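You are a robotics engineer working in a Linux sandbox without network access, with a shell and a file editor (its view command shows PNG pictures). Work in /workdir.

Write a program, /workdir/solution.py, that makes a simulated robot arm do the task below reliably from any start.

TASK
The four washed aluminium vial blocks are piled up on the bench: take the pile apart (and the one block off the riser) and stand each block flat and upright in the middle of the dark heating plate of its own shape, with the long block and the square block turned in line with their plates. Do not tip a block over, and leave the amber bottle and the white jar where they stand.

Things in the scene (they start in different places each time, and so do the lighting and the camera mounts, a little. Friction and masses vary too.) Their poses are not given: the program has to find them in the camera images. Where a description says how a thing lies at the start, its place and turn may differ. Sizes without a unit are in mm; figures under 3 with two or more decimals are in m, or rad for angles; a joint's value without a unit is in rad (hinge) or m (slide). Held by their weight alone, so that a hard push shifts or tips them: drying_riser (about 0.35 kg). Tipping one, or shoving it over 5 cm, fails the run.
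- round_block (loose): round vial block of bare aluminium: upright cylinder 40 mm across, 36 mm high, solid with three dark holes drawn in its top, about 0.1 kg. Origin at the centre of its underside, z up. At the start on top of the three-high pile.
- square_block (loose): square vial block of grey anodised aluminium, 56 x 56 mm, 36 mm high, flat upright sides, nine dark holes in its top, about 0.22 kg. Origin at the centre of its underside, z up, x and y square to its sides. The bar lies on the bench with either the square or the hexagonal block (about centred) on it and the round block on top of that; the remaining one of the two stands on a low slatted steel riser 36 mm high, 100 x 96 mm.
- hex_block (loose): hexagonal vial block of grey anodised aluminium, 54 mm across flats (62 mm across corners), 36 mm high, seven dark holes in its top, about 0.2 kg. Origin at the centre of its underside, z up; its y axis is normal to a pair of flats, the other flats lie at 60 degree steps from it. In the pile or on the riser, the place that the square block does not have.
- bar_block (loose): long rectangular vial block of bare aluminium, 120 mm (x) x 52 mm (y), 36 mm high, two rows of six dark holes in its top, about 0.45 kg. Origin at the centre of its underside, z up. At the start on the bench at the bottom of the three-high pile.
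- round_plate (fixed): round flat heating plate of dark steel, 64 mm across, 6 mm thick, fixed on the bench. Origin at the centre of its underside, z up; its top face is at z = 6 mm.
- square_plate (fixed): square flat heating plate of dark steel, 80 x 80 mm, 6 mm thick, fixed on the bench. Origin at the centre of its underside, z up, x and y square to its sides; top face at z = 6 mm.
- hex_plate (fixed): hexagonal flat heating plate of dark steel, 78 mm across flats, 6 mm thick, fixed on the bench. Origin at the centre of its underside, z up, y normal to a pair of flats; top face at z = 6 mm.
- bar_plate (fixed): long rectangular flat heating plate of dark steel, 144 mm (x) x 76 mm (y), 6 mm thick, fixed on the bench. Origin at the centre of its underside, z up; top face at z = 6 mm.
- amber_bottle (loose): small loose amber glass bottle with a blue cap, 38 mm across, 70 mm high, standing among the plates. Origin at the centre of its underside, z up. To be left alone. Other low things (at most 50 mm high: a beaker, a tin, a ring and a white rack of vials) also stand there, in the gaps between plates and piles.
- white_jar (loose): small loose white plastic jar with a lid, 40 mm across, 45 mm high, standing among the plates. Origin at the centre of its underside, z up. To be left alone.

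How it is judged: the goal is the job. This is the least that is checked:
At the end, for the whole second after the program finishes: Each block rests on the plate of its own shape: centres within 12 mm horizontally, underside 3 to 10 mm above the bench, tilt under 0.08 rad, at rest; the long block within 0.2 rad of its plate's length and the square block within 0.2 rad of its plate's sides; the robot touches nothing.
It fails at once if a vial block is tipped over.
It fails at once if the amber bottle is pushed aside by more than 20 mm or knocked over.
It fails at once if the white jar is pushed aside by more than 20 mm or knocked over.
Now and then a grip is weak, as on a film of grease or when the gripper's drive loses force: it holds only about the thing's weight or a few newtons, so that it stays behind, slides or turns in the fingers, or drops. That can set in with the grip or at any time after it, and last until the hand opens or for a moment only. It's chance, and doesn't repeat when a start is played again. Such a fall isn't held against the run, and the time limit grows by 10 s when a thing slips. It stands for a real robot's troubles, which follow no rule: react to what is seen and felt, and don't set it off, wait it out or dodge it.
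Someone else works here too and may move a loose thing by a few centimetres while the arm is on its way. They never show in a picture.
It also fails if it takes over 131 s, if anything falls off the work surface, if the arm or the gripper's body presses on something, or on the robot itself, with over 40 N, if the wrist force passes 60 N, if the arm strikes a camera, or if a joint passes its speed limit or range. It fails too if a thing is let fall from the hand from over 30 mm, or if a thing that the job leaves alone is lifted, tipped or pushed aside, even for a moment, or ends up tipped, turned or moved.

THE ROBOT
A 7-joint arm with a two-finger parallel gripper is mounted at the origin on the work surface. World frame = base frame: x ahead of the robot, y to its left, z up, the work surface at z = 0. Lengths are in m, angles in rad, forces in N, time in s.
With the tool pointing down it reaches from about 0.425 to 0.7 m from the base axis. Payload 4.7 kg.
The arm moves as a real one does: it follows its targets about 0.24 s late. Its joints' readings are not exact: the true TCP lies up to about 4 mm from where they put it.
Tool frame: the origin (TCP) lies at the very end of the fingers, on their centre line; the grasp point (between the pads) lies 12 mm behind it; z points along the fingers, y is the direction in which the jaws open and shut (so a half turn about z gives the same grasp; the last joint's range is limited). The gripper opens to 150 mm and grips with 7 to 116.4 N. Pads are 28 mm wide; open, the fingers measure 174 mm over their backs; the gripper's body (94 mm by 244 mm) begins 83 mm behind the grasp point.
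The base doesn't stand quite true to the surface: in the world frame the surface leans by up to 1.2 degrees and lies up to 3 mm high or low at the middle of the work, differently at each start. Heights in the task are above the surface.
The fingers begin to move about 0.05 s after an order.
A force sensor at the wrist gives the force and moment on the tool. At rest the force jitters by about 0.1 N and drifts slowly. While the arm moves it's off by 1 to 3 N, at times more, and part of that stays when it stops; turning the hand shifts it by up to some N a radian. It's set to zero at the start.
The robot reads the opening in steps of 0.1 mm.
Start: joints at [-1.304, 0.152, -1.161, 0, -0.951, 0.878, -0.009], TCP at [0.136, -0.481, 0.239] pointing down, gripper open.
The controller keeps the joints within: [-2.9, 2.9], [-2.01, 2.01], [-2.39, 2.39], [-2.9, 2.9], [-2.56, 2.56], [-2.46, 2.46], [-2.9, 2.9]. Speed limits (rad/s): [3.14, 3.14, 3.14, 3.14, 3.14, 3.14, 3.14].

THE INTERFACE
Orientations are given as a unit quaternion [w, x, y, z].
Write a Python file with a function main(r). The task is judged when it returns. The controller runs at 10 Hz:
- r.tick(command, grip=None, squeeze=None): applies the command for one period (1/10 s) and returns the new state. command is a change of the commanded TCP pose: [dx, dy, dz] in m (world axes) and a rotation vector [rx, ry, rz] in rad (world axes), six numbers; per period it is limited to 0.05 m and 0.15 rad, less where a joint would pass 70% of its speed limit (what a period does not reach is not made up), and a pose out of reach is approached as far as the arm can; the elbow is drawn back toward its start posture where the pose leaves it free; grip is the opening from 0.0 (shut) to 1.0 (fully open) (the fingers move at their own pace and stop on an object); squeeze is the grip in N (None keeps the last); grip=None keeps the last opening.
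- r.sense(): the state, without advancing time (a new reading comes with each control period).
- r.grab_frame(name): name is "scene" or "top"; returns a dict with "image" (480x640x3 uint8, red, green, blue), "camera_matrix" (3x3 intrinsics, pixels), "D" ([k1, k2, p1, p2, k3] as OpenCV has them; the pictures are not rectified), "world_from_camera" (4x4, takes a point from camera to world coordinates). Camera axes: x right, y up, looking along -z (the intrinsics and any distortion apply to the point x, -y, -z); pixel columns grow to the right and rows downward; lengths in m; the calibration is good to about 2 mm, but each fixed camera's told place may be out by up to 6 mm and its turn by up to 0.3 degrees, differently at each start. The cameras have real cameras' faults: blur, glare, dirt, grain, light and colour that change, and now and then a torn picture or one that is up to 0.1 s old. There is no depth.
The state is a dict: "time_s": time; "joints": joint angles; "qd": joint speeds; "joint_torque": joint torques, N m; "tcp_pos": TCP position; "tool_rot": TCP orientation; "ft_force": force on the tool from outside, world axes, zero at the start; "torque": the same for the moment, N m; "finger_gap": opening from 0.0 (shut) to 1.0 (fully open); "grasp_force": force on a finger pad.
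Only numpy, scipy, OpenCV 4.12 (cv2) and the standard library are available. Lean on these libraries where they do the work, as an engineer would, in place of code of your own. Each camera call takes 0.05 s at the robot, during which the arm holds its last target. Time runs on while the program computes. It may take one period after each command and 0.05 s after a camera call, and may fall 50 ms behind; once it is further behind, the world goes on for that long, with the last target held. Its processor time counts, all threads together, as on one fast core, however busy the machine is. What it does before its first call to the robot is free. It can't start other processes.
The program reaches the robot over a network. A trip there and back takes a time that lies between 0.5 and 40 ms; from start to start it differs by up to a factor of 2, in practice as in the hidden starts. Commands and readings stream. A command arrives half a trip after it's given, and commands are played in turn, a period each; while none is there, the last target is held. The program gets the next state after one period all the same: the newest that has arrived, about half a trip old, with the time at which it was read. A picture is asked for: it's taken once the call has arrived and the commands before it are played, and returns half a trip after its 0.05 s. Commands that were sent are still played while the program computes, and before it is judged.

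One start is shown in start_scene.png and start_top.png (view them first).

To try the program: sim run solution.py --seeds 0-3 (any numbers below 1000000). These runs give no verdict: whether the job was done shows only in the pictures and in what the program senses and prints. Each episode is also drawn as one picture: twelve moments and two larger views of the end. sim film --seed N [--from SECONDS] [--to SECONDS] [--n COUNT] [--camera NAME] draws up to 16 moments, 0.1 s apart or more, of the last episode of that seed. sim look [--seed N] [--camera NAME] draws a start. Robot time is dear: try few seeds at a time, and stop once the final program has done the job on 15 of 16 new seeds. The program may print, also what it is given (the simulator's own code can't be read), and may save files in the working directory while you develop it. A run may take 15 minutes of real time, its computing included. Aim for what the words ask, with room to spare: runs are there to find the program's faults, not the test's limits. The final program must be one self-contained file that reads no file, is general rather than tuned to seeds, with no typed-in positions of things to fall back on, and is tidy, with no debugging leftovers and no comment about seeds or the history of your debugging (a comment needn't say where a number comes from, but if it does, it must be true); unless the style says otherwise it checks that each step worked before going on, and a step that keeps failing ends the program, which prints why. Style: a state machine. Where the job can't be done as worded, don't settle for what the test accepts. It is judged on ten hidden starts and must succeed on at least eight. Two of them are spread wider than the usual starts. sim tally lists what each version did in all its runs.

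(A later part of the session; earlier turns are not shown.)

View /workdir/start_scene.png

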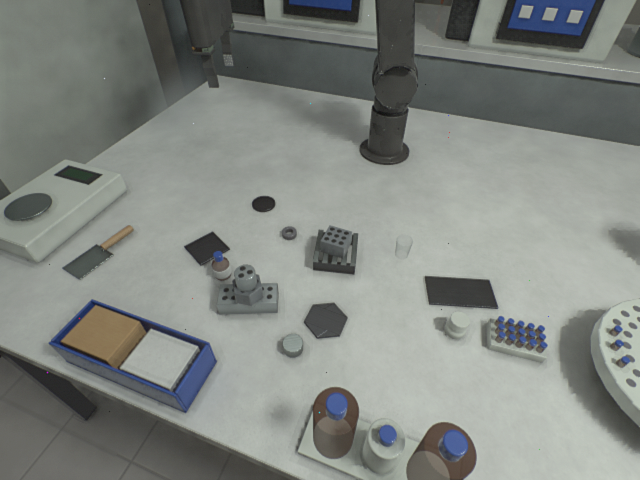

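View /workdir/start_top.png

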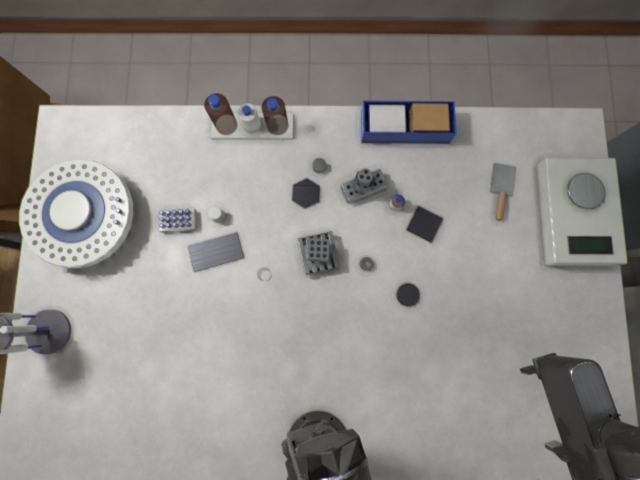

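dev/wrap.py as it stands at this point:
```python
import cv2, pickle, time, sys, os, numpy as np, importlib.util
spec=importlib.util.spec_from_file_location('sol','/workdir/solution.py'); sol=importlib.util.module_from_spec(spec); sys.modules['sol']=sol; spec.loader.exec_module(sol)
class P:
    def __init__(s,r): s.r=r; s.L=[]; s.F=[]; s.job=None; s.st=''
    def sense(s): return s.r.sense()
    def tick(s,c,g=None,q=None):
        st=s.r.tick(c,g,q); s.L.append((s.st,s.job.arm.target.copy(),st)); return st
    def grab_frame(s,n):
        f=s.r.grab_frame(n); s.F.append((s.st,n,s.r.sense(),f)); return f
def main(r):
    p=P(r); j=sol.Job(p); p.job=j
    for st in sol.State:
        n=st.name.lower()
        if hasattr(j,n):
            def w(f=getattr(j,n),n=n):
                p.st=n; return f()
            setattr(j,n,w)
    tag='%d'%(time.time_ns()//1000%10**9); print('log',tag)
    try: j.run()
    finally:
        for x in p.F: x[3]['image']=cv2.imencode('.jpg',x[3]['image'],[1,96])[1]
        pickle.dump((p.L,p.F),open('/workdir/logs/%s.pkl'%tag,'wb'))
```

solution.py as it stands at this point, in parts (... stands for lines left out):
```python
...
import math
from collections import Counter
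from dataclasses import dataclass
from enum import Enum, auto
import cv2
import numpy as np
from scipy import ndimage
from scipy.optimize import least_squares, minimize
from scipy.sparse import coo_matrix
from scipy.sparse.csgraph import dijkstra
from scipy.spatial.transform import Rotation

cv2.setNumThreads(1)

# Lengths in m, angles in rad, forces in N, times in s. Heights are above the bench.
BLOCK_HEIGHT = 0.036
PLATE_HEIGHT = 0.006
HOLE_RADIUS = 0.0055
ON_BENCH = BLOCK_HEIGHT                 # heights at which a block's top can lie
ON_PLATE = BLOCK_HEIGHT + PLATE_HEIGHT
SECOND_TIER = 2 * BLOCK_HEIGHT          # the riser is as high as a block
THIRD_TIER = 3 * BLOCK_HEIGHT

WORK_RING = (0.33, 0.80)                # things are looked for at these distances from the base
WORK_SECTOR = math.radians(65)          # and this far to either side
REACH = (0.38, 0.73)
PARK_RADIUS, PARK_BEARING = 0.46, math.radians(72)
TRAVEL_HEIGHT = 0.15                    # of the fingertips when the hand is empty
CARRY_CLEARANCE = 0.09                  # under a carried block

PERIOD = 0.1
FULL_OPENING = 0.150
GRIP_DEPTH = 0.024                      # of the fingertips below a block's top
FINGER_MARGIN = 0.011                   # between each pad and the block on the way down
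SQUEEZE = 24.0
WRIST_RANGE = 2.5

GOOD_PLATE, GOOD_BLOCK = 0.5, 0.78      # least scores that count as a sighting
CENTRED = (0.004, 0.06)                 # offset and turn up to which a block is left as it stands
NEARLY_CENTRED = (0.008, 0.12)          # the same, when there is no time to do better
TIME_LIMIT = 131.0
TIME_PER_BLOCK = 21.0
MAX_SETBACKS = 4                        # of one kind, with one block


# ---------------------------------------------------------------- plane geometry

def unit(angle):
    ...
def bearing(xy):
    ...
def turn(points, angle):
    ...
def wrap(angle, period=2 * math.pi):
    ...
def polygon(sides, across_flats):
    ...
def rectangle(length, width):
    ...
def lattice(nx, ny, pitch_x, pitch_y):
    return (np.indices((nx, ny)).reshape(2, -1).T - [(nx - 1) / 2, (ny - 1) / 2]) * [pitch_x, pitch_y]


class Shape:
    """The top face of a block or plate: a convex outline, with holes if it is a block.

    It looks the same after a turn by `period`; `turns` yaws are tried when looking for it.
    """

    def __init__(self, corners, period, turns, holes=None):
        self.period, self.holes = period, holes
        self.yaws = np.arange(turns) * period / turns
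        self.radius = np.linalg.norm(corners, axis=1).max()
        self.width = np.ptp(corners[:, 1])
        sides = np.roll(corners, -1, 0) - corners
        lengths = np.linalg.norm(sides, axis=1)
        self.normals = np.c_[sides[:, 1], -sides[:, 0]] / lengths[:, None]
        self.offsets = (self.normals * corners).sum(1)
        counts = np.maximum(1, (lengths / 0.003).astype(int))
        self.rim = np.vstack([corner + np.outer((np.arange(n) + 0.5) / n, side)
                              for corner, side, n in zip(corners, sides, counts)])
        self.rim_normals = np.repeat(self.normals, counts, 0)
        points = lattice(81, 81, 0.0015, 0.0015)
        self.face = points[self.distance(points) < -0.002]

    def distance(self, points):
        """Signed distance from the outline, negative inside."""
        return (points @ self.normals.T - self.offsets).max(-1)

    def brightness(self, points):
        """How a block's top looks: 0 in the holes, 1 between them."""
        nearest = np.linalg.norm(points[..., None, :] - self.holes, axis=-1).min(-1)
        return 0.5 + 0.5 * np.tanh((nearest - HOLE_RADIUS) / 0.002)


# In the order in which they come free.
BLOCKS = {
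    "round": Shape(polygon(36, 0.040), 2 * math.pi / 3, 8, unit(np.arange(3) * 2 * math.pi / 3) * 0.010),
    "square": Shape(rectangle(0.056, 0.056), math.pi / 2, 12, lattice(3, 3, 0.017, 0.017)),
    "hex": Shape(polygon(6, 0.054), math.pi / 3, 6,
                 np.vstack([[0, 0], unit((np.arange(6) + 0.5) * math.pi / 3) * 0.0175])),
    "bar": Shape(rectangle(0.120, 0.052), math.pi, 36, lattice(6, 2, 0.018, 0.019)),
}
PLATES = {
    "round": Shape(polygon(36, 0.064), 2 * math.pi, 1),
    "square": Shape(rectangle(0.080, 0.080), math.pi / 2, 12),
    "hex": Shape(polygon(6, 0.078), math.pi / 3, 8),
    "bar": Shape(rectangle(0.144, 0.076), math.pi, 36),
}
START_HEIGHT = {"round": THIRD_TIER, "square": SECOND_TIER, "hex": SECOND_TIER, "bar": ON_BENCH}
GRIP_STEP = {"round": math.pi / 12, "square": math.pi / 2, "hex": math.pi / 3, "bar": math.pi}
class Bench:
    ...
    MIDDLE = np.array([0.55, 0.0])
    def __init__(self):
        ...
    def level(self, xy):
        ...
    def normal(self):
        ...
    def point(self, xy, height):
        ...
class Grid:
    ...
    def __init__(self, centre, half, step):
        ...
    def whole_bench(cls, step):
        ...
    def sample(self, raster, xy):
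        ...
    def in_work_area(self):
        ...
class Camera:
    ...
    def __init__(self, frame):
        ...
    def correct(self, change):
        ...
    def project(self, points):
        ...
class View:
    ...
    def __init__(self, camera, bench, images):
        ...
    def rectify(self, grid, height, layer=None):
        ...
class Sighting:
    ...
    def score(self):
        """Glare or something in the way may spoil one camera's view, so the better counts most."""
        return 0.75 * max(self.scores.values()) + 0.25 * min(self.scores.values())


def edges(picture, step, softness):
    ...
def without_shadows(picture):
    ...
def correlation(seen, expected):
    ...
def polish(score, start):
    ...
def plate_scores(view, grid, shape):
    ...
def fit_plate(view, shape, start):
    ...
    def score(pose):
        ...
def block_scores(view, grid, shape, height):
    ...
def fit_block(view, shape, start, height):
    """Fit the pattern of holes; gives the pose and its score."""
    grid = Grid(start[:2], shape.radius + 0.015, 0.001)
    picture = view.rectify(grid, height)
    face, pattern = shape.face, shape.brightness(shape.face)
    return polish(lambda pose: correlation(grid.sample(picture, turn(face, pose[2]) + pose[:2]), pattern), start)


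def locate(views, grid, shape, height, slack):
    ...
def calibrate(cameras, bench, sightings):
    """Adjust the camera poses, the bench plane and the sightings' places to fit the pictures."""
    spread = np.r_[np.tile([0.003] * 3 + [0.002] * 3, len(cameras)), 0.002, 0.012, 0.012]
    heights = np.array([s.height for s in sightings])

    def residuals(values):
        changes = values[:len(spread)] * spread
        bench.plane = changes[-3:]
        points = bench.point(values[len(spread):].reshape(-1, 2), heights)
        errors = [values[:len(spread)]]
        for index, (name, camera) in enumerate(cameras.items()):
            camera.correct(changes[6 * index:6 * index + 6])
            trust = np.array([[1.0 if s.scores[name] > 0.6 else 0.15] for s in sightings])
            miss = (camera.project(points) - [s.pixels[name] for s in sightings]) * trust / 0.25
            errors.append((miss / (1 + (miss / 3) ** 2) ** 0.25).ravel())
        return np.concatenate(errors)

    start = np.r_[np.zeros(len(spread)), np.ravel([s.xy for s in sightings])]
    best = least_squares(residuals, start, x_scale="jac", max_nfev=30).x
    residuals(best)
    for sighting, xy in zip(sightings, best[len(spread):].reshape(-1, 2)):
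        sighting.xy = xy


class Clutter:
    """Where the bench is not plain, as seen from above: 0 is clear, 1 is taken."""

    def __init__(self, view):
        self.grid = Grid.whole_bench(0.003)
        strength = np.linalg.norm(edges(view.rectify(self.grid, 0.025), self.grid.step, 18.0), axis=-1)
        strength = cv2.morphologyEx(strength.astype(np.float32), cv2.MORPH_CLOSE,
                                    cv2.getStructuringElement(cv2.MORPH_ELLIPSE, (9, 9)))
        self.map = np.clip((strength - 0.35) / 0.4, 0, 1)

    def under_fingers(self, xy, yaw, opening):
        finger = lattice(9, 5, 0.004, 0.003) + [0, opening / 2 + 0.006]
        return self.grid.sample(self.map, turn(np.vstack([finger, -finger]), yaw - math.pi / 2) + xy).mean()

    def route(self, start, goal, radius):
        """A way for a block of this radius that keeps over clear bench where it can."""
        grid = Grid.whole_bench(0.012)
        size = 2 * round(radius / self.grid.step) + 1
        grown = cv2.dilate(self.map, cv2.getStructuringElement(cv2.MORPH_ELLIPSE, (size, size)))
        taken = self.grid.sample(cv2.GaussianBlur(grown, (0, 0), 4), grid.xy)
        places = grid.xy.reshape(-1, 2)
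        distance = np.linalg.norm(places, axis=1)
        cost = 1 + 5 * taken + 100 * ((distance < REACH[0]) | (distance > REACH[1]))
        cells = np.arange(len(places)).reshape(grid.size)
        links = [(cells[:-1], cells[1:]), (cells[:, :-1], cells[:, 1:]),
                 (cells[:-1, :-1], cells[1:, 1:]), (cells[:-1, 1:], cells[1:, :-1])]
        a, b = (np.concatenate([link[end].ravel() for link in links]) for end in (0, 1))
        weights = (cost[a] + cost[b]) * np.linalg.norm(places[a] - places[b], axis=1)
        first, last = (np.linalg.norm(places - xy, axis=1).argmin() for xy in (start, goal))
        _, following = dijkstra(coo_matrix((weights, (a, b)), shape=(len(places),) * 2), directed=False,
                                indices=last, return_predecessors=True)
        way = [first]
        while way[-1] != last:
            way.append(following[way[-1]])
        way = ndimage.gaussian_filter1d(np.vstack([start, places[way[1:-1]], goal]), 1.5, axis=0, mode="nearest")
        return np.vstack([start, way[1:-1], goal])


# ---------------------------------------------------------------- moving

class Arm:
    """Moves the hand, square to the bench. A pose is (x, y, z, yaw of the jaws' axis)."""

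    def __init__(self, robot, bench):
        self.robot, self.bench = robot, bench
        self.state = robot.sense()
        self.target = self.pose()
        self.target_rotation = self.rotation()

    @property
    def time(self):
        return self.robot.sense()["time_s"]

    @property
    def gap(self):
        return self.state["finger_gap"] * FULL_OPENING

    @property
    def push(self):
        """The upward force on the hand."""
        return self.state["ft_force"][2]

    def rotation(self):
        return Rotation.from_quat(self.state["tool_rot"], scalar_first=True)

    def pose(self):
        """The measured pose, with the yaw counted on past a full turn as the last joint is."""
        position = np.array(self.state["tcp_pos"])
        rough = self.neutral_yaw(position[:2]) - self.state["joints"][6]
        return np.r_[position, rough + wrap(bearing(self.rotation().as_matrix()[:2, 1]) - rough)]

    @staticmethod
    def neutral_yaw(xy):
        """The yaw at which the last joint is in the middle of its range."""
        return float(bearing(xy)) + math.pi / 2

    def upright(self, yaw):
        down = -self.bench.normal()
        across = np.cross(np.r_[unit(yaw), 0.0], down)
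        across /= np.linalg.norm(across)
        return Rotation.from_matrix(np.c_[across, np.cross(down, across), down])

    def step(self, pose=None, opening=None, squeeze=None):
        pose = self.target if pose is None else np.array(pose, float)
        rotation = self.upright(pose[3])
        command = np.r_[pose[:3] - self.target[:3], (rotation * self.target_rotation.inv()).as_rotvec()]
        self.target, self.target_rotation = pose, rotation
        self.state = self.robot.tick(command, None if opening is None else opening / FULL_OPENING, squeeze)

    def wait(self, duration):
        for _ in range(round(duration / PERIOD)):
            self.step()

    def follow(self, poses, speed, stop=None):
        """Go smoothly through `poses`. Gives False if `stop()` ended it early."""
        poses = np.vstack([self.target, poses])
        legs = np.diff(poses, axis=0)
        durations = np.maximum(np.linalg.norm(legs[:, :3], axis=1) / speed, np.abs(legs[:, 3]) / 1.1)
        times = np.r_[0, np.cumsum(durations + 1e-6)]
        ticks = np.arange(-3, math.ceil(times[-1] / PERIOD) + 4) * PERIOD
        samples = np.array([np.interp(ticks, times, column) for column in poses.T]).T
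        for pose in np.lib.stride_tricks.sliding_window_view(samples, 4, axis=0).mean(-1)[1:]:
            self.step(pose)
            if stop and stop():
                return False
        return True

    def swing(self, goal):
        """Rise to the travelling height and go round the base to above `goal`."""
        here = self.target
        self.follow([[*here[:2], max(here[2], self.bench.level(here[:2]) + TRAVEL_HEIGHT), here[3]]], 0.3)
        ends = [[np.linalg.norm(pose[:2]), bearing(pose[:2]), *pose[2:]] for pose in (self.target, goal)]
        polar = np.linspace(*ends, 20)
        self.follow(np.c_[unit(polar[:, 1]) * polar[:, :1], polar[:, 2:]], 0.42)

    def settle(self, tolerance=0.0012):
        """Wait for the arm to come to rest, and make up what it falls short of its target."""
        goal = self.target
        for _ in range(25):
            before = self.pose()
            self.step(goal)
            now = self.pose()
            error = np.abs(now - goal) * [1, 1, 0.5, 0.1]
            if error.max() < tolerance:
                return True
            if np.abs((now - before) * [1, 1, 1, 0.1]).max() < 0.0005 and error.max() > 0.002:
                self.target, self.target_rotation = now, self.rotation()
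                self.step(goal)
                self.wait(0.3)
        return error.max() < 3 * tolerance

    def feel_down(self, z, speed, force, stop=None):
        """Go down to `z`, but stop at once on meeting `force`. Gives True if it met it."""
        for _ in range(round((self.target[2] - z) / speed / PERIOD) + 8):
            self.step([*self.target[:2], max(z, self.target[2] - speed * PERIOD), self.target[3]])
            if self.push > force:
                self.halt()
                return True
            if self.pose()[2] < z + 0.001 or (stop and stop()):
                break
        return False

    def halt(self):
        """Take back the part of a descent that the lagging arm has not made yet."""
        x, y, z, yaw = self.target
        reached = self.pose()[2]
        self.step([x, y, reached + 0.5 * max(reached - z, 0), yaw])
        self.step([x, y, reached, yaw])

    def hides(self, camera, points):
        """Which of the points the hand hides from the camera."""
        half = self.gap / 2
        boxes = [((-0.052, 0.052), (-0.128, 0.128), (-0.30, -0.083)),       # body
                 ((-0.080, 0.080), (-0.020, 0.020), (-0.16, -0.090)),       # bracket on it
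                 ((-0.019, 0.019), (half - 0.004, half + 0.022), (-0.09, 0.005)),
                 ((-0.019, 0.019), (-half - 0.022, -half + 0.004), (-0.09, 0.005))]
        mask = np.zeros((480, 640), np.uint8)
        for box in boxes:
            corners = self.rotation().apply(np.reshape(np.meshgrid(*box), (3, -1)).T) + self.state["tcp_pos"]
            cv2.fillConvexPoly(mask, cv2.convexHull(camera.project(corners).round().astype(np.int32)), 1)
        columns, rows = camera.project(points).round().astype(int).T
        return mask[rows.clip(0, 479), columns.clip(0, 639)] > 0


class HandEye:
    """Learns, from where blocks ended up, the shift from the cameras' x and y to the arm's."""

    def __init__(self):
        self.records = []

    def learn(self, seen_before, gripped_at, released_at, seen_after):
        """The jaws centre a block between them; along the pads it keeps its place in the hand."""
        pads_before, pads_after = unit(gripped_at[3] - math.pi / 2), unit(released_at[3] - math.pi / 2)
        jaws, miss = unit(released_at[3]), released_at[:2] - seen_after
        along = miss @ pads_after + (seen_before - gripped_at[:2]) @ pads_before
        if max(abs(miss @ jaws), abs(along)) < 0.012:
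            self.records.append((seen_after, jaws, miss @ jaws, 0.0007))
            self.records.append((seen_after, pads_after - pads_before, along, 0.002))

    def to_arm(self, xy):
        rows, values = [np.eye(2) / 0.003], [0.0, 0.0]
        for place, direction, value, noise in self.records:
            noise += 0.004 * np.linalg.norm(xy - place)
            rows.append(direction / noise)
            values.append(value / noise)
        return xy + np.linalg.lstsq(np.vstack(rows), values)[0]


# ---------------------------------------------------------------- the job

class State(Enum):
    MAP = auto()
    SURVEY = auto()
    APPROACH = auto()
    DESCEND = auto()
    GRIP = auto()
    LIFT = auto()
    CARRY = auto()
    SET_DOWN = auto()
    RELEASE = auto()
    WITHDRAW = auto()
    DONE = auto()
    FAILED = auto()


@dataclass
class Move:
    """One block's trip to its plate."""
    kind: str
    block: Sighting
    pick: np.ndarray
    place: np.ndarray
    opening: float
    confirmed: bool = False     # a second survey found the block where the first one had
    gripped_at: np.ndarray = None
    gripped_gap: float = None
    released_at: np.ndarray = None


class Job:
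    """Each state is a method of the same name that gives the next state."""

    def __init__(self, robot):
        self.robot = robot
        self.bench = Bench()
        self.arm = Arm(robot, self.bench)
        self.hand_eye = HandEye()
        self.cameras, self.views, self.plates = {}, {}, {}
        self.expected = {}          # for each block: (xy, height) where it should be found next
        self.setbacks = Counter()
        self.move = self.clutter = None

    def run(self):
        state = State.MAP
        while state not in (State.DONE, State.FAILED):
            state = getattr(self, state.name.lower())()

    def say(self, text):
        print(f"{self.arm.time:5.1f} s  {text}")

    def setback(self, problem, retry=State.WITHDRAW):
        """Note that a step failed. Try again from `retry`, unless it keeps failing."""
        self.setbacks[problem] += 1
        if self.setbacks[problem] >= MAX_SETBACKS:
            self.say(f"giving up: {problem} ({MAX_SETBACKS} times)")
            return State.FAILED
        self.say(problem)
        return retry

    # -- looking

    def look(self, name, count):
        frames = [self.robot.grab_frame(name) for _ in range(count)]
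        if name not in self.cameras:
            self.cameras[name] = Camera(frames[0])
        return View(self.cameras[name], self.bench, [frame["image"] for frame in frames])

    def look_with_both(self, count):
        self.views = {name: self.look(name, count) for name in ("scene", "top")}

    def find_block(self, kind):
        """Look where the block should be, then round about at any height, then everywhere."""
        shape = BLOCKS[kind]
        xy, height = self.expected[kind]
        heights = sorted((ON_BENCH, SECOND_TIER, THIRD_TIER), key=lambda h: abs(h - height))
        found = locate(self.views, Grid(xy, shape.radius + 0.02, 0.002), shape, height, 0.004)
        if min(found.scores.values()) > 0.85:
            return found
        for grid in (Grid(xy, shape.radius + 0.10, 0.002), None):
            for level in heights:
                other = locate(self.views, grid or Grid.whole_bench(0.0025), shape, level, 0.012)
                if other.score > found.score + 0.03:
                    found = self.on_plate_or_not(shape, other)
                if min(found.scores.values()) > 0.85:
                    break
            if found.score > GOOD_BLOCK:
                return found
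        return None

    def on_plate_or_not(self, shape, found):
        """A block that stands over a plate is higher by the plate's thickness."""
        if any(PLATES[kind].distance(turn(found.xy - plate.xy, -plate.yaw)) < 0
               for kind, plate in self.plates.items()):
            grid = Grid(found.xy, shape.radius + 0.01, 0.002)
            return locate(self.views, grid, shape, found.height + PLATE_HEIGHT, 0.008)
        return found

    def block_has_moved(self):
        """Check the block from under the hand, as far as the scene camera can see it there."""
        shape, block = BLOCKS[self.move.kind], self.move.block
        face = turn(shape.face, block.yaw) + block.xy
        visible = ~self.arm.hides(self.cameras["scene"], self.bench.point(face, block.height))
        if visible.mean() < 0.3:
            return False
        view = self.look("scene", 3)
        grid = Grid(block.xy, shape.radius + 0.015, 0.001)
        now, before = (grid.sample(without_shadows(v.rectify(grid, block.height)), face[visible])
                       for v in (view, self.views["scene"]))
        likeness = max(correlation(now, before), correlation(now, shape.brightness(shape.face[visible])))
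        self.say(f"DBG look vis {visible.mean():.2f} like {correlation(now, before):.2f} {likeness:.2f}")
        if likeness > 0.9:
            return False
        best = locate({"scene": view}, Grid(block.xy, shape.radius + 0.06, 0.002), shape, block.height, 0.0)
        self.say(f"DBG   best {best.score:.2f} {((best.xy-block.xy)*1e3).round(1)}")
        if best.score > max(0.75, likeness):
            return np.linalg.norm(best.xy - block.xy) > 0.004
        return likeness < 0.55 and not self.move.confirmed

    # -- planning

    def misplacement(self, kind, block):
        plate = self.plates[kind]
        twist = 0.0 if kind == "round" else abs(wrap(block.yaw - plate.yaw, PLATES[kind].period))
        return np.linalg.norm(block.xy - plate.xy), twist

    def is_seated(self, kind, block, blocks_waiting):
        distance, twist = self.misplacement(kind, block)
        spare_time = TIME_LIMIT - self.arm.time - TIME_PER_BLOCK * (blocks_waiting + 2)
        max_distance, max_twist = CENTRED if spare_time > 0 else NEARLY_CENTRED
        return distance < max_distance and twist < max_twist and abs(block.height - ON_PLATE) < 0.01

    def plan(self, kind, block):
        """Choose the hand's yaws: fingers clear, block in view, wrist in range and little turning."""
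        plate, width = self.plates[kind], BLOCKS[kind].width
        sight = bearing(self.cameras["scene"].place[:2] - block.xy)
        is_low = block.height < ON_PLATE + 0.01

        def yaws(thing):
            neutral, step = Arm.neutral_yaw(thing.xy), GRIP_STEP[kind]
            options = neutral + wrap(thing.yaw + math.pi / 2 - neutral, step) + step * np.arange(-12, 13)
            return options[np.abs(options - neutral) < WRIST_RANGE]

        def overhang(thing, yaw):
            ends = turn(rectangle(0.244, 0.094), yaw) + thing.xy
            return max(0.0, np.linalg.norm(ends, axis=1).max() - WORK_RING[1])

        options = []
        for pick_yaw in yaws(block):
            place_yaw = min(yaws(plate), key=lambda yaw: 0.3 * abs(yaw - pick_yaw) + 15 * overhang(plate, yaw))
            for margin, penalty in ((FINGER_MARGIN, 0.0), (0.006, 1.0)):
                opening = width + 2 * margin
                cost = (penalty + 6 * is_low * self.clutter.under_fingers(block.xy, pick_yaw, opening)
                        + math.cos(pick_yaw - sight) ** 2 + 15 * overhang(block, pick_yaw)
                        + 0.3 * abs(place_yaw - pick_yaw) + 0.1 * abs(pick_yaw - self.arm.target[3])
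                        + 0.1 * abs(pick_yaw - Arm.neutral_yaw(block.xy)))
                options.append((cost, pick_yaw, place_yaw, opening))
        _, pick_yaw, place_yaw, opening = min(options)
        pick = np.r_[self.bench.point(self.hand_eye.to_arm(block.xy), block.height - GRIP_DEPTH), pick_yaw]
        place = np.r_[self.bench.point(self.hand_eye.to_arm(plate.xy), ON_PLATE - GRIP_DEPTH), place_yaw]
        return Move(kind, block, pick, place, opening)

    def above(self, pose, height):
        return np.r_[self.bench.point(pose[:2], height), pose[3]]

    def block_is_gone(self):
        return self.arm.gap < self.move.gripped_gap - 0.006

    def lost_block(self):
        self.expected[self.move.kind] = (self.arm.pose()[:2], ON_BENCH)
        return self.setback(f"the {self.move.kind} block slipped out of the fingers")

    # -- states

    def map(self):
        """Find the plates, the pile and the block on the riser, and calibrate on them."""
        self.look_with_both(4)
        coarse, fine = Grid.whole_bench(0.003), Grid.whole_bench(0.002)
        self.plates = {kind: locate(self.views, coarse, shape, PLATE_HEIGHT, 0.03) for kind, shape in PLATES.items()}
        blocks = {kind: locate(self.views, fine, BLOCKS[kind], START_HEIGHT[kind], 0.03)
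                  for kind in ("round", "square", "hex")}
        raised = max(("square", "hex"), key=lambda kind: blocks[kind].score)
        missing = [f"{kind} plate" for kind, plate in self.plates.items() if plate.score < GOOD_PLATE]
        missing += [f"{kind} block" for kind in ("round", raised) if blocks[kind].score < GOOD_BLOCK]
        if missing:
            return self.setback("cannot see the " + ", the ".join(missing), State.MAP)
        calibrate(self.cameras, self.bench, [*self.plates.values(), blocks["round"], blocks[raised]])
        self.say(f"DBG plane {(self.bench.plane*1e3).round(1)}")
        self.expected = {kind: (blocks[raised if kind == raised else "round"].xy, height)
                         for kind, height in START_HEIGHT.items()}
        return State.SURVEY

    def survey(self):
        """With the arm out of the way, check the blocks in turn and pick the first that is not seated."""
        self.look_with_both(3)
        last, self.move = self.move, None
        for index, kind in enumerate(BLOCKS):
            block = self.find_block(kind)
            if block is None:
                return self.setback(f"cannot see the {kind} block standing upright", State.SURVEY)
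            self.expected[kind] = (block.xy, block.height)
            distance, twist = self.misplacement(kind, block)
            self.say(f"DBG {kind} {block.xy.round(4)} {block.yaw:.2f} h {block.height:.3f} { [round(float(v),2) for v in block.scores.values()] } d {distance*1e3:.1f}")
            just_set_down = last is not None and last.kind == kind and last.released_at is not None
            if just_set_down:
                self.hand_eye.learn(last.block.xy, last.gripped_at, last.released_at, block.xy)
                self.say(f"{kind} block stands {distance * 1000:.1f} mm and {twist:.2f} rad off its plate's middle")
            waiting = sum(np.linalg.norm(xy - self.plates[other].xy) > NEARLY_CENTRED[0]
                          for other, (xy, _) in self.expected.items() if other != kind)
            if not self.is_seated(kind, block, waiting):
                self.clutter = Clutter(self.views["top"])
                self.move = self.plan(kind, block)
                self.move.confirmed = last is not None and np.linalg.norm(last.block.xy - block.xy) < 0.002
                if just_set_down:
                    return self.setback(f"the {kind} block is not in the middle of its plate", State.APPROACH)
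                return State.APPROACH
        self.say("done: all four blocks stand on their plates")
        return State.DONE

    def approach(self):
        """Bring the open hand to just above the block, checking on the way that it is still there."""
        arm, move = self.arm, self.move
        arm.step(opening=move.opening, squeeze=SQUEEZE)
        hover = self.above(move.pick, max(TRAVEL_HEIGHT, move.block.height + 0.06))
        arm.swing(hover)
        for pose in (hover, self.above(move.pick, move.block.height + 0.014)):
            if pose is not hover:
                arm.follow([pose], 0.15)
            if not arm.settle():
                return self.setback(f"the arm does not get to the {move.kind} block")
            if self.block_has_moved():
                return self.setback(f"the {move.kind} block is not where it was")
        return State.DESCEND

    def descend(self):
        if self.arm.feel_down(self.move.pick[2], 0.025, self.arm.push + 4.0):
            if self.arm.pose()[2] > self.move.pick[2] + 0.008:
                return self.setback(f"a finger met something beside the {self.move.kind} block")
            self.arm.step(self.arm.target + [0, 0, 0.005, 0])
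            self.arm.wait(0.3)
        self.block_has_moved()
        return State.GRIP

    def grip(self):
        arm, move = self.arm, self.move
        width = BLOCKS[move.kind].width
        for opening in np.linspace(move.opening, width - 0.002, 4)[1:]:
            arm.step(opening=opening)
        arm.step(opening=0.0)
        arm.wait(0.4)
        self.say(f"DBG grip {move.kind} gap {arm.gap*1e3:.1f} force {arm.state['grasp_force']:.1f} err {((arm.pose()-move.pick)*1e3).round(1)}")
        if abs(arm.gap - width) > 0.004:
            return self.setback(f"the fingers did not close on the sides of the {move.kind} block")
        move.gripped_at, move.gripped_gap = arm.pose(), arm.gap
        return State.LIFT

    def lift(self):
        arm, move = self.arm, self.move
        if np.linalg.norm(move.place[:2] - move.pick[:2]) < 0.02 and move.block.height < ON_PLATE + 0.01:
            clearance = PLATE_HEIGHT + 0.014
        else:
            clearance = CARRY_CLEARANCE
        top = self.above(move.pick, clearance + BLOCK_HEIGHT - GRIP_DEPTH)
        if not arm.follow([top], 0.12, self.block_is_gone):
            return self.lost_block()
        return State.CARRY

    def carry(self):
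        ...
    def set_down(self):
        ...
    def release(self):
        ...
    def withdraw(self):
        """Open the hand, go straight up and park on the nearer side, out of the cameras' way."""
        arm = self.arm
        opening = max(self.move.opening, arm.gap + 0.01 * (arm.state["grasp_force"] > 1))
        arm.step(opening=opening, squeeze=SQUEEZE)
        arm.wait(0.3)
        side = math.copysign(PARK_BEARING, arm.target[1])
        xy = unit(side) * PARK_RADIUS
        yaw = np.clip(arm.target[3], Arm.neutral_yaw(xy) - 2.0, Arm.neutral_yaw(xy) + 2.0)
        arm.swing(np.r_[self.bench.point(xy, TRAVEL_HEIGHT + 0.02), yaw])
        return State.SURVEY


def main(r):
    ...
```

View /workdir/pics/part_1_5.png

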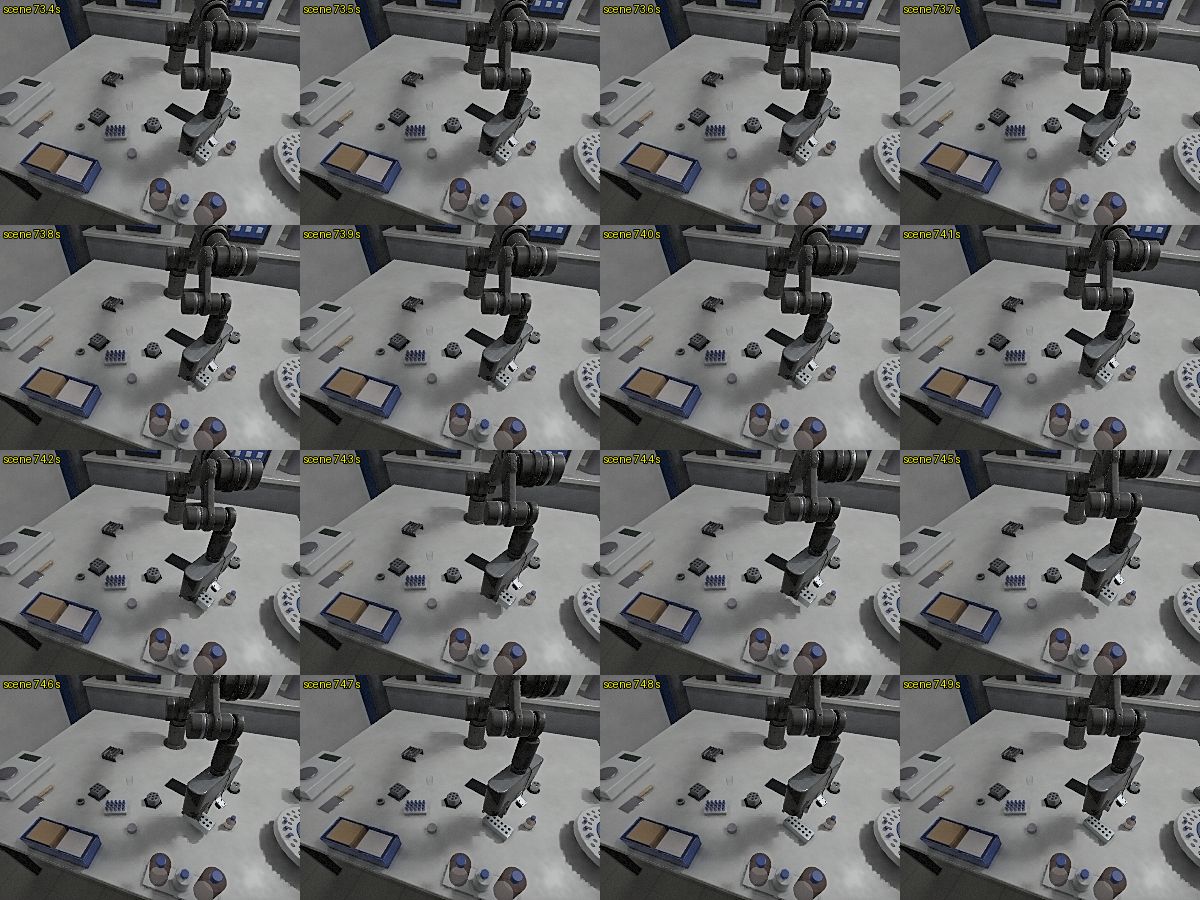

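```bash
cd /workdir; cat > dev/avg.py <<'E'
import sys,pickle,glob,cv2,numpy as np
sys.path.insert(0,'/workdir'); import solution as S
from scipy.optimize import minimize
def frames(F):
    for st,n,s,f in F:
        if f['image'].ndim<3: f['image']=cv2.imdecode(f['image'],1)
    return F
acc={k:[] for k in S.BLOCKS}
for p in sorted(glob.glob('/workdir/logs/*.pkl')):
    L,F=pickle.load(open(p,'rb')); F=frames(F)
    class R:
        i=0
        def sense(s): return L[0][2]
        def grab_frame(s,n): s.i+=1; return F[s.i-1][3]
    r=R(); j=S.Job(r); j.map(); r.i=len(F)-6; j.look_with_both(3)
    for k,sh in S.BLOCKS.items():
        for n,v in j.views.items():
            b=S.locate({n:v},S.Grid(j.plates[k].xy,.08,.002),sh,.042,0)
            g=S.Grid((0,0),(.07,.04),.0005); g.xy=S.turn(g.xy,b.yaw)+b.xy
            im=v.rectify(g,.042); acc[k].append(im/np.percentile(im[110:170,50:110],90))
out=[]
for k,sh in S.BLOCKS.items():
    m=np.mean(acc[k],0).astype(np.float32); g=S.Grid((0,0),(.07,.04),.0005); H=sh.holes.copy(); seen=g.sample(m,sh.face)
    def c(x):
        sh.holes=H*x[:2]; S.HOLE_RADIUS=x[2]*.0055; return -np.corrcoef(seen,sh.brightness(sh.face))[0,1]
    o=minimize(c,[1,1,1],method='Nelder-Mead'); print(k,o.x,o.fun,c([1,1,1]))
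    im=cv2.cvtColor(np.clip(m*180,0,255).astype(np.uint8),cv2.COLOR_GRAY2BGR)
    for q in sh.rim: im[tuple(np.round((q-g.origin)/g.step).astype(int))]=(0,0,255)
    out.append(cv2.resize(im,None,fx=2,fy=2))
cv2.imwrite('/workdir/pics/z.png',np.hstack(out))
E
python3 dev/avg.py
```

View /workdir/pics/z.png

```text
  4.2 s  DBG plane [  0.8 -14.1   0.3]
  4.0 s  DBG plane [-0.1  3.3 17.4]
  3.9 s  DBG plane [ 0.  -2.8 17.3]
  3.9 s  DBG plane [-0.5 17.5  3.7]
round [0.99527244 1.00364741 0.87886115] -0.9975322770606659 -0.9857823871017375
square [1.00231933 1.00082464 0.94134213] -0.9960399706044425 -0.9934767314579823
hex [0.9997123  0.9995246  0.91297636] -0.9946040101761323 -0.9886362489490906
bar [0.99981727 1.05224979 0.91028159] -0.9855447704961412 -0.9724813400129902
```

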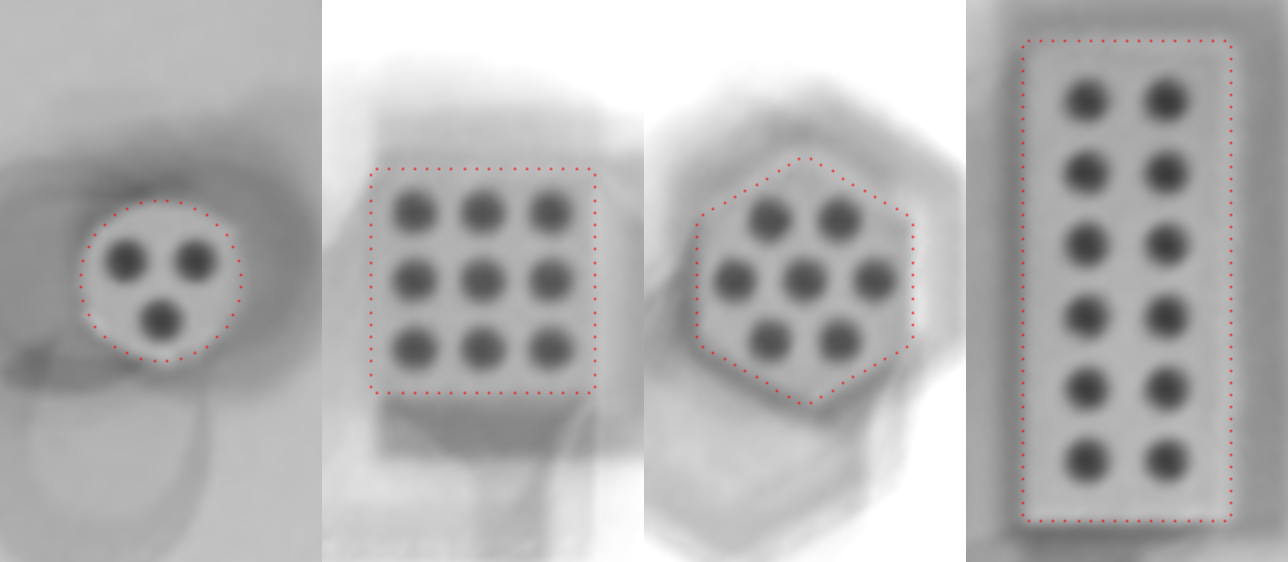

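```bash
cd /workdir; python3 - <<'E'
s=open('solution.py').read()
def rep(a,b):
    global s
    assert s.count(a)==1,(s.count(a),a); s=s.replace(a,b)
def between(a,b,new):
    global s
    i=s.index(a); j=s.index(b,i); s=s[:i]+new+s[j:]
rep("HOLE_RADIUS = 0.0055","HOLE_RADIUS = 0.005")
rep("0.018, 0.019","0.018, 0.020")
rep("0.25 * min(self.scores.values())","0.25 * max(min(self.scores.values()), 0.55)")
rep('''    return polish(lambda pose: correlation(grid.sample(picture, turn(face, pose[2]) + pose[:2]), pattern), start)
''','''
    def score(raster, pose):
        return correlation(grid.sample(raster, turn(face, pose[2]) + pose[:2]), pattern)

    pose, plain = polish(lambda pose: score(picture, pose), start)
    return pose, max(plain, score(without_shadows(picture), pose))
''')
between("    def find_block","    def block_has_moved",'''    def find_block(self, kind):
        """Look where the block should be, then round about at any height, then everywhere."""
        shape = BLOCKS[kind]
        xy, height = self.expected[kind]
        found = locate(self.views, Grid(xy, shape.radius + 0.02, 0.002), shape, height, 0.004)
        for half, step in ((shape.radius + 0.12, 0.002), (None, 0.0025)):
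            for tier in sorted((ON_BENCH, SECOND_TIER, THIRD_TIER), key=lambda h: abs(h - height)):
                if found.score > SURE_BLOCK:
                    return found
                grid = Grid(xy, half, step) if half else Grid.whole_bench(step)
                rough = locate(self.views, grid, shape, tier, BLOCK_HEIGHT)
                close = Grid(rough.xy, shape.radius + 0.025, 0.002)
                other = locate(self.views, close, shape, self.height_of(rough), 0.004)
                if other.score > found.score + 0.03:
                    found = other
            if found.score > GOOD_BLOCK:
                return found
        return None

    def height_of(self, rough):
        """By triangulation if both cameras see the block well, or else from what it stands over."""
        if min(rough.scores.values()) > 0.7:
            def misses(guess):
                point = self.bench.point(guess[:2], guess[2])
                return np.ravel([self.cameras[name].project(point) - pixel for name, pixel in rough.pixels.items()])
            return max(least_squares(misses, np.r_[rough.xy, rough.height]).x[2], ON_BENCH)
        over_plate = any(PLATES[kind].distance(turn(rough.xy - plate.xy, -plate.yaw)) < 0
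                         for kind, plate in self.plates.items())
        return rough.height + PLATE_HEIGHT * over_plate

''')
rep("CENTRED = (0.004, 0.06)  ","SURE_BLOCK = 0.88                       # no better match is looked for above this\nCENTRED = (0.004, 0.06)  ")
rep('''    def swing(self, goal):
        """Rise to the travelling height and go round the base to above `goal`."""
        here = self.target
        self.follow([[*here[:2], max(here[2], self.bench.level(here[:2]) + TRAVEL_HEIGHT), here[3]]], 0.3)
''','''    def rise(self, height, speed, stop=None):
        """Go straight up, slowly at first: the joints come unstuck one by one, which jerks the hand."""
        z = self.bench.level(self.target[:2]) + height
        if z < self.target[2] + 0.002:
            return True
        start = self.pose()[2]
        for _ in range(8):
            if self.pose()[2] < start + 0.002 and self.target[2] < z - 0.003:
                self.step(self.target + [0, 0, 0.0025, 0])
        return self.follow([[*self.target[:2], z, self.target[3]]], speed, stop)

    def swing(self, goal):
        """Rise to the travelling height and go round the base to `goal`."""
        self.rise(TRAVEL_HEIGHT, 0.25)
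''')
rep('''        top = self.above(move.pick, clearance + BLOCK_HEIGHT - GRIP_DEPTH)
        if not arm.follow([top], 0.12, self.block_is_gone):
            return self.lost_block()
''','''        clearance = max(clearance, move.block.height - BLOCK_HEIGHT + 0.018)
        if not arm.rise(clearance + BLOCK_HEIGHT - GRIP_DEPTH, 0.12, self.block_is_gone):
            return self.lost_block(move.block.height)
''')
between("    def block_is_gone","    # -- states",'''    def block_is_gone(self):
        return self.arm.gap < self.move.gripped_gap - 0.002 and self.arm.state["grasp_force"] < 2.0

    def lost_block(self, height=ON_BENCH):
        self.expected[self.move.kind] = (self.arm.pose()[:2], height)
        self.deadline += SLIP_ALLOWANCE
        return self.setback(f"the {self.move.kind} block slipped out of the fingers")

''')
rep("TIME_LIMIT = 131.0\nTIME_PER_BLOCK = 21.0","TIME_LIMIT, SLIP_ALLOWANCE = 131.0, 10.0\nTIME_PER_BLOCK = 19.0")
rep("spare_time = TIME_LIMIT - ","spare_time = self.deadline - ")
rep("        self.move = self.clutter = None\n","        self.deadline = TIME_LIMIT\n        self.move = self.clutter = self.failure = None\n")
rep('''        for opening in np.linspace(move.opening, width - 0.002, 4)[1:]:
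            arm.step(opening=opening)
        arm.step(opening=0.0)
        arm.wait(0.4)
''','''        # Aiming only a little below its width keeps the jaws from flicking a block that slips out.
        for opening in np.linspace(move.opening, width - 0.005, 6)[1:]:
            arm.step(opening=opening)
        arm.wait(0.3)
''')
rep("if abs(arm.gap - width) > 0.004:",'if abs(arm.gap - width) > 0.003 or arm.state["grasp_force"] < SQUEEZE / 3:')
rep("the fingers did not close on the sides of","the fingers have no firm hold on the sides of")
rep('''        self.block_has_moved()
        return State.GRIP''','''        if self.block_has_moved():
            return self.setback(f"the {self.move.kind} block is not where it was")
        return State.GRIP''')
rep('''        self.setbacks[problem] += 1
        if self.setbacks[problem] >= MAX_SETBACKS:
            self.say(f"giving up: {problem} ({MAX_SETBACKS} times)")
            return State.FAILED
        self.say(problem)
        return retry
''','''        self.say(problem)
        self.setbacks[problem] += 1
        if self.setbacks[problem] < MAX_SETBACKS:
            return retry
        self.failure = f"{problem} ({MAX_SETBACKS} times)"
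        return State.WITHDRAW if retry is State.WITHDRAW else State.FAILED
''')
rep('''            state = getattr(self, state.name.lower())()
''','''            state = getattr(self, state.name.lower())()
        self.say("done: all four blocks stand on their plates" if state is State.DONE else f"FAILED: {self.failure}")
''')
rep('''        self.say("done: all four blocks stand on their plates")
        return''','        return')
rep('''yaw])
        return State.SURVEY''','''yaw])
        return State.FAILED if self.failure else State.SURVEY''')
rep('''                self.clutter = Clutter(''','''                if self.arm.time > self.deadline - 0.6 * TIME_PER_BLOCK:
                    self.failure = f"no time is left to move the {kind} block"
                    return State.FAILED
                self.clutter = Clutter(''')
rep("PARK_RADIUS, PARK_BEARING = 0.46","PARK_RADIUS, PARK_BEARING = 0.45")
open('solution.py','w').write(s)
E
time sim run dev/wrap.py --seeds 6-9 > r.txt; cat > dev/f.sh <<'E'
grep -v "DBG \(round\|square\|hex\|bar\).*\[0.9[0-9]*, 0.9[0-9]*\]" $1 | grep -v "like .* 0.9[0-9]$" | grep -v "printed:\|drawn"
E
sh dev/f.sh r.txt
```

```text
seed 6: ran (89.75 s, 4.25 s of it while the program computed)
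  peaks (forces smoothed over 0.04 s; joint_speed as a share of its limit): {'wrist_N': 11.2, 'joint_speed': 0.43}
    log 440179475
      3.5 s  DBG plane [  0.1 -13.1   3.5]
     11.5 s  DBG grip round gap 39.5 force 24.0 err [-0.8  0.2 -0.  -1.2]
     17.6 s  DBG touch True dz 0.6 err [-0.3  0.2  0.6 -0.8]
     20.8 s  round block stands 1.9 mm and 0.00 rad off its plate's middle
     20.9 s  DBG square [0.6705 0.1238] 1.45 h 0.072 [0.8, 0.98] d 177.6
     29.1 s  DBG grip square gap 55.9 force 24.0 err [-0.8  0.7 -0.4 -0.2]
     34.9 s  DBG touch True dz -0.2 err [-0.9  0.2 -0.5 -0.3]
     39.0 s  square block stands 1.7 mm and 0.00 rad off its plate's middle
     39.0 s  DBG hex [0.4004 0.2489] 0.58 h 0.072 [0.69, 0.98] d 514.7
     46.0 s  DBG grip hex gap 54.0 force 24.0 err [-1.1  0.3 -0.4 -0.8]
     52.9 s  DBG touch True dz 0.2 err [-1.1 -0.2 -0.2 -0.4]
     56.4 s  hex block stands 4.0 mm and 0.00 rad off its plate's middle
     56.4 s  the hex block is not in the middle of its plate
     63.0 s  DBG grip hex gap 54.0 force 24.0 err [-1.   0.1 -0.4 -0.7]
     67.0 s  DBG touch True dz -0.1 err [-1.  -0.  -0.5 -0.6]
     70.4 s  hex block stands 0.6 mm and 0.01 rad off its plate's middle
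     77.7 s  DBG grip bar gap 51.9 force 24.0 err [-0.2  0.8 -0.4 -0.8]
     85.0 s  DBG touch True dz 0.1 err [-1.   0.1 -0.3 -0.6]
     88.3 s  bar block stands 3.5 mm and 0.00 rad off its plate's middle
     88.3 s  done: all four blocks stand on their plates
seed 7: ran (75.46 s, 4.12 s of it while the program computed)
  peaks (forces smoothed over 0.04 s; joint_speed as a share of its limit): {'wrist_N': 11.85, 'joint_speed': 0.29}
    log 440179737
      3.4 s  DBG plane [ 0.4  7.  14.8]
     11.2 s  DBG grip round gap 39.5 force 24.0 err [0.8 1.2 0.2 2.3]
     18.2 s  DBG touch True dz -1.6 err [ 0.7  0.8 -1.4  2.3]
     21.4 s  round block stands 0.3 mm and 0.00 rad off its plate's middle
     28.4 s  DBG grip square gap 55.9 force 24.0 err [0.8 1.  0.2 2.3]
     34.8 s  DBG touch True dz -0.3 err [ 0.8  0.9 -0.1  2.3]
     38.0 s  square block stands 2.7 mm and 0.00 rad off its plate's middle
     43.6 s  DBG grip hex gap 54.0 force 24.0 err [0.  0.5 0.1 1.8]
     50.4 s  DBG touch True dz 0.6 err [0.7 0.8 0.7 2. ]
     54.3 s  hex block stands 1.9 mm and 0.01 rad off its plate's middle
     61.8 s  DBG grip bar gap 51.9 force 24.0 err [0.3 0.7 0.2 2.8]
     70.3 s  DBG touch True dz -0.6 err [ 0.5  0.9 -0.4  1.9]
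     74.1 s  bar block stands 0.3 mm and 0.01 rad off its plate's middle
     74.1 s  done: all four blocks stand on their plates
seed 8: stopped at 71.53 s: the force at the wrist passed 60 N (71.53 s, 3.73 s of it while the program computed)
  peaks (forces smoothed over 0.04 s; joint_speed as a share of its limit): {'wrist_N': 60.1, 'joint_speed': 0.49}
    log 440000437
      3.8 s  DBG plane [-0.9 -3.6 -5.3]
     11.7 s  DBG grip round gap 39.5 force 24.0 err [0.8 1.4 0.2 0.8]
     17.0 s  DBG touch True dz -0.4 err [ 0.5  1.  -0.2  0.9]
     20.8 s  round block stands 1.6 mm and 0.00 rad off its plate's middle
     29.1 s  DBG grip square gap 55.9 force 24.0 err [0.3 0.5 0.2 0.7]
     37.2 s  DBG touch True dz 1.3 err [0.4 1.2 1.5 1. ]
     40.3 s  square block stands 4.7 mm and 0.01 rad off its plate's middle
     40.3 s  the square block is not in the middle of its plate
     47.1 s  DBG grip square gap 55.9 force 24.0 err [0.1 1.1 0.1 1.4]
     51.2 s  DBG touch True dz -0.1 err [0.5 1.1 0.1 1. ]
     54.3 s  square block stands 1.7 mm and 0.01 rad off its plate's middle
     61.6 s  DBG grip hex gap 54.0 force 24.0 err [ 0.6 -1.   0.3 -0.1]
     70.8 s  DBG touch True dz 26.5 err [ 1.1  1.1 26.8  0.4]
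     70.8 s  the hex block has shifted in the fingers: easing it flat
seed 9: ran (101.52 s, 4.77 s of it while the program computed)
  peaks (forces smoothed over 0.04 s; joint_speed as a share of its limit): {'wrist_N': 7.85, 'joint_speed': 0.33}
    log 440132199
      3.5 s  DBG plane [  0.7 -10.1  -1.4]
     11.9 s  DBG grip round gap 39.5 force 24.0 err [ 0.4  0.9 -0.  -0.1]
     17.5 s  DBG touch True dz -0.7 err [ 0.3  0.8 -0.8 -0.1]
     20.9 s  round block stands 3.1 mm and 0.00 rad off its plate's middle
     27.3 s  DBG grip square gap 55.9 force 24.0 err [-0.6  0.3 -0.1 -0.1]
     36.1 s  DBG touch True dz 3.1 err [0.4 1.  3.  0.2]
     39.9 s  square block stands 5.7 mm and 0.01 rad off its plate's middle
     39.9 s  the square block is not in the middle of its plate
     46.2 s  DBG grip square gap 55.9 force 24.0 err [0.8 0.9 0.  0.2]
     50.4 s  DBG touch True dz 0.0 err [0.3 0.5 0.  0.2]
     54.2 s  square block stands 0.8 mm and 0.01 rad off its plate's middle
     60.7 s  DBG grip hex gap 54.0 force 24.0 err [ 0.2  0.9 -0.1 -0.6]
     66.6 s  DBG touch True dz -0.0 err [ 0.2  1.2 -0.1  0.4]
     70.8 s  hex block stands 1.2 mm and 0.01 rad off its plate's middle
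     77.8 s  DBG grip bar gap 51.9 force 23.0 err [-0.   0.6 -0.1  2.6]
     78.8 s  the bar block slipped out of the fingers
     88.6 s  DBG grip bar gap 51.9 force 24.0 err [ 0.   0.5 -0.1  2.9]
     96.2 s  DBG touch True dz 3.6 err [ 0.2  0.5  3.5 -2. ]
    100.1 s  bar block stands 3.8 mm and 0.01 rad off its plate's middle
    100.1 s  done: all four blocks stand on their plates
4 run

real	2m7.665s
user	0m0.035s
sys	0m0.004s
```

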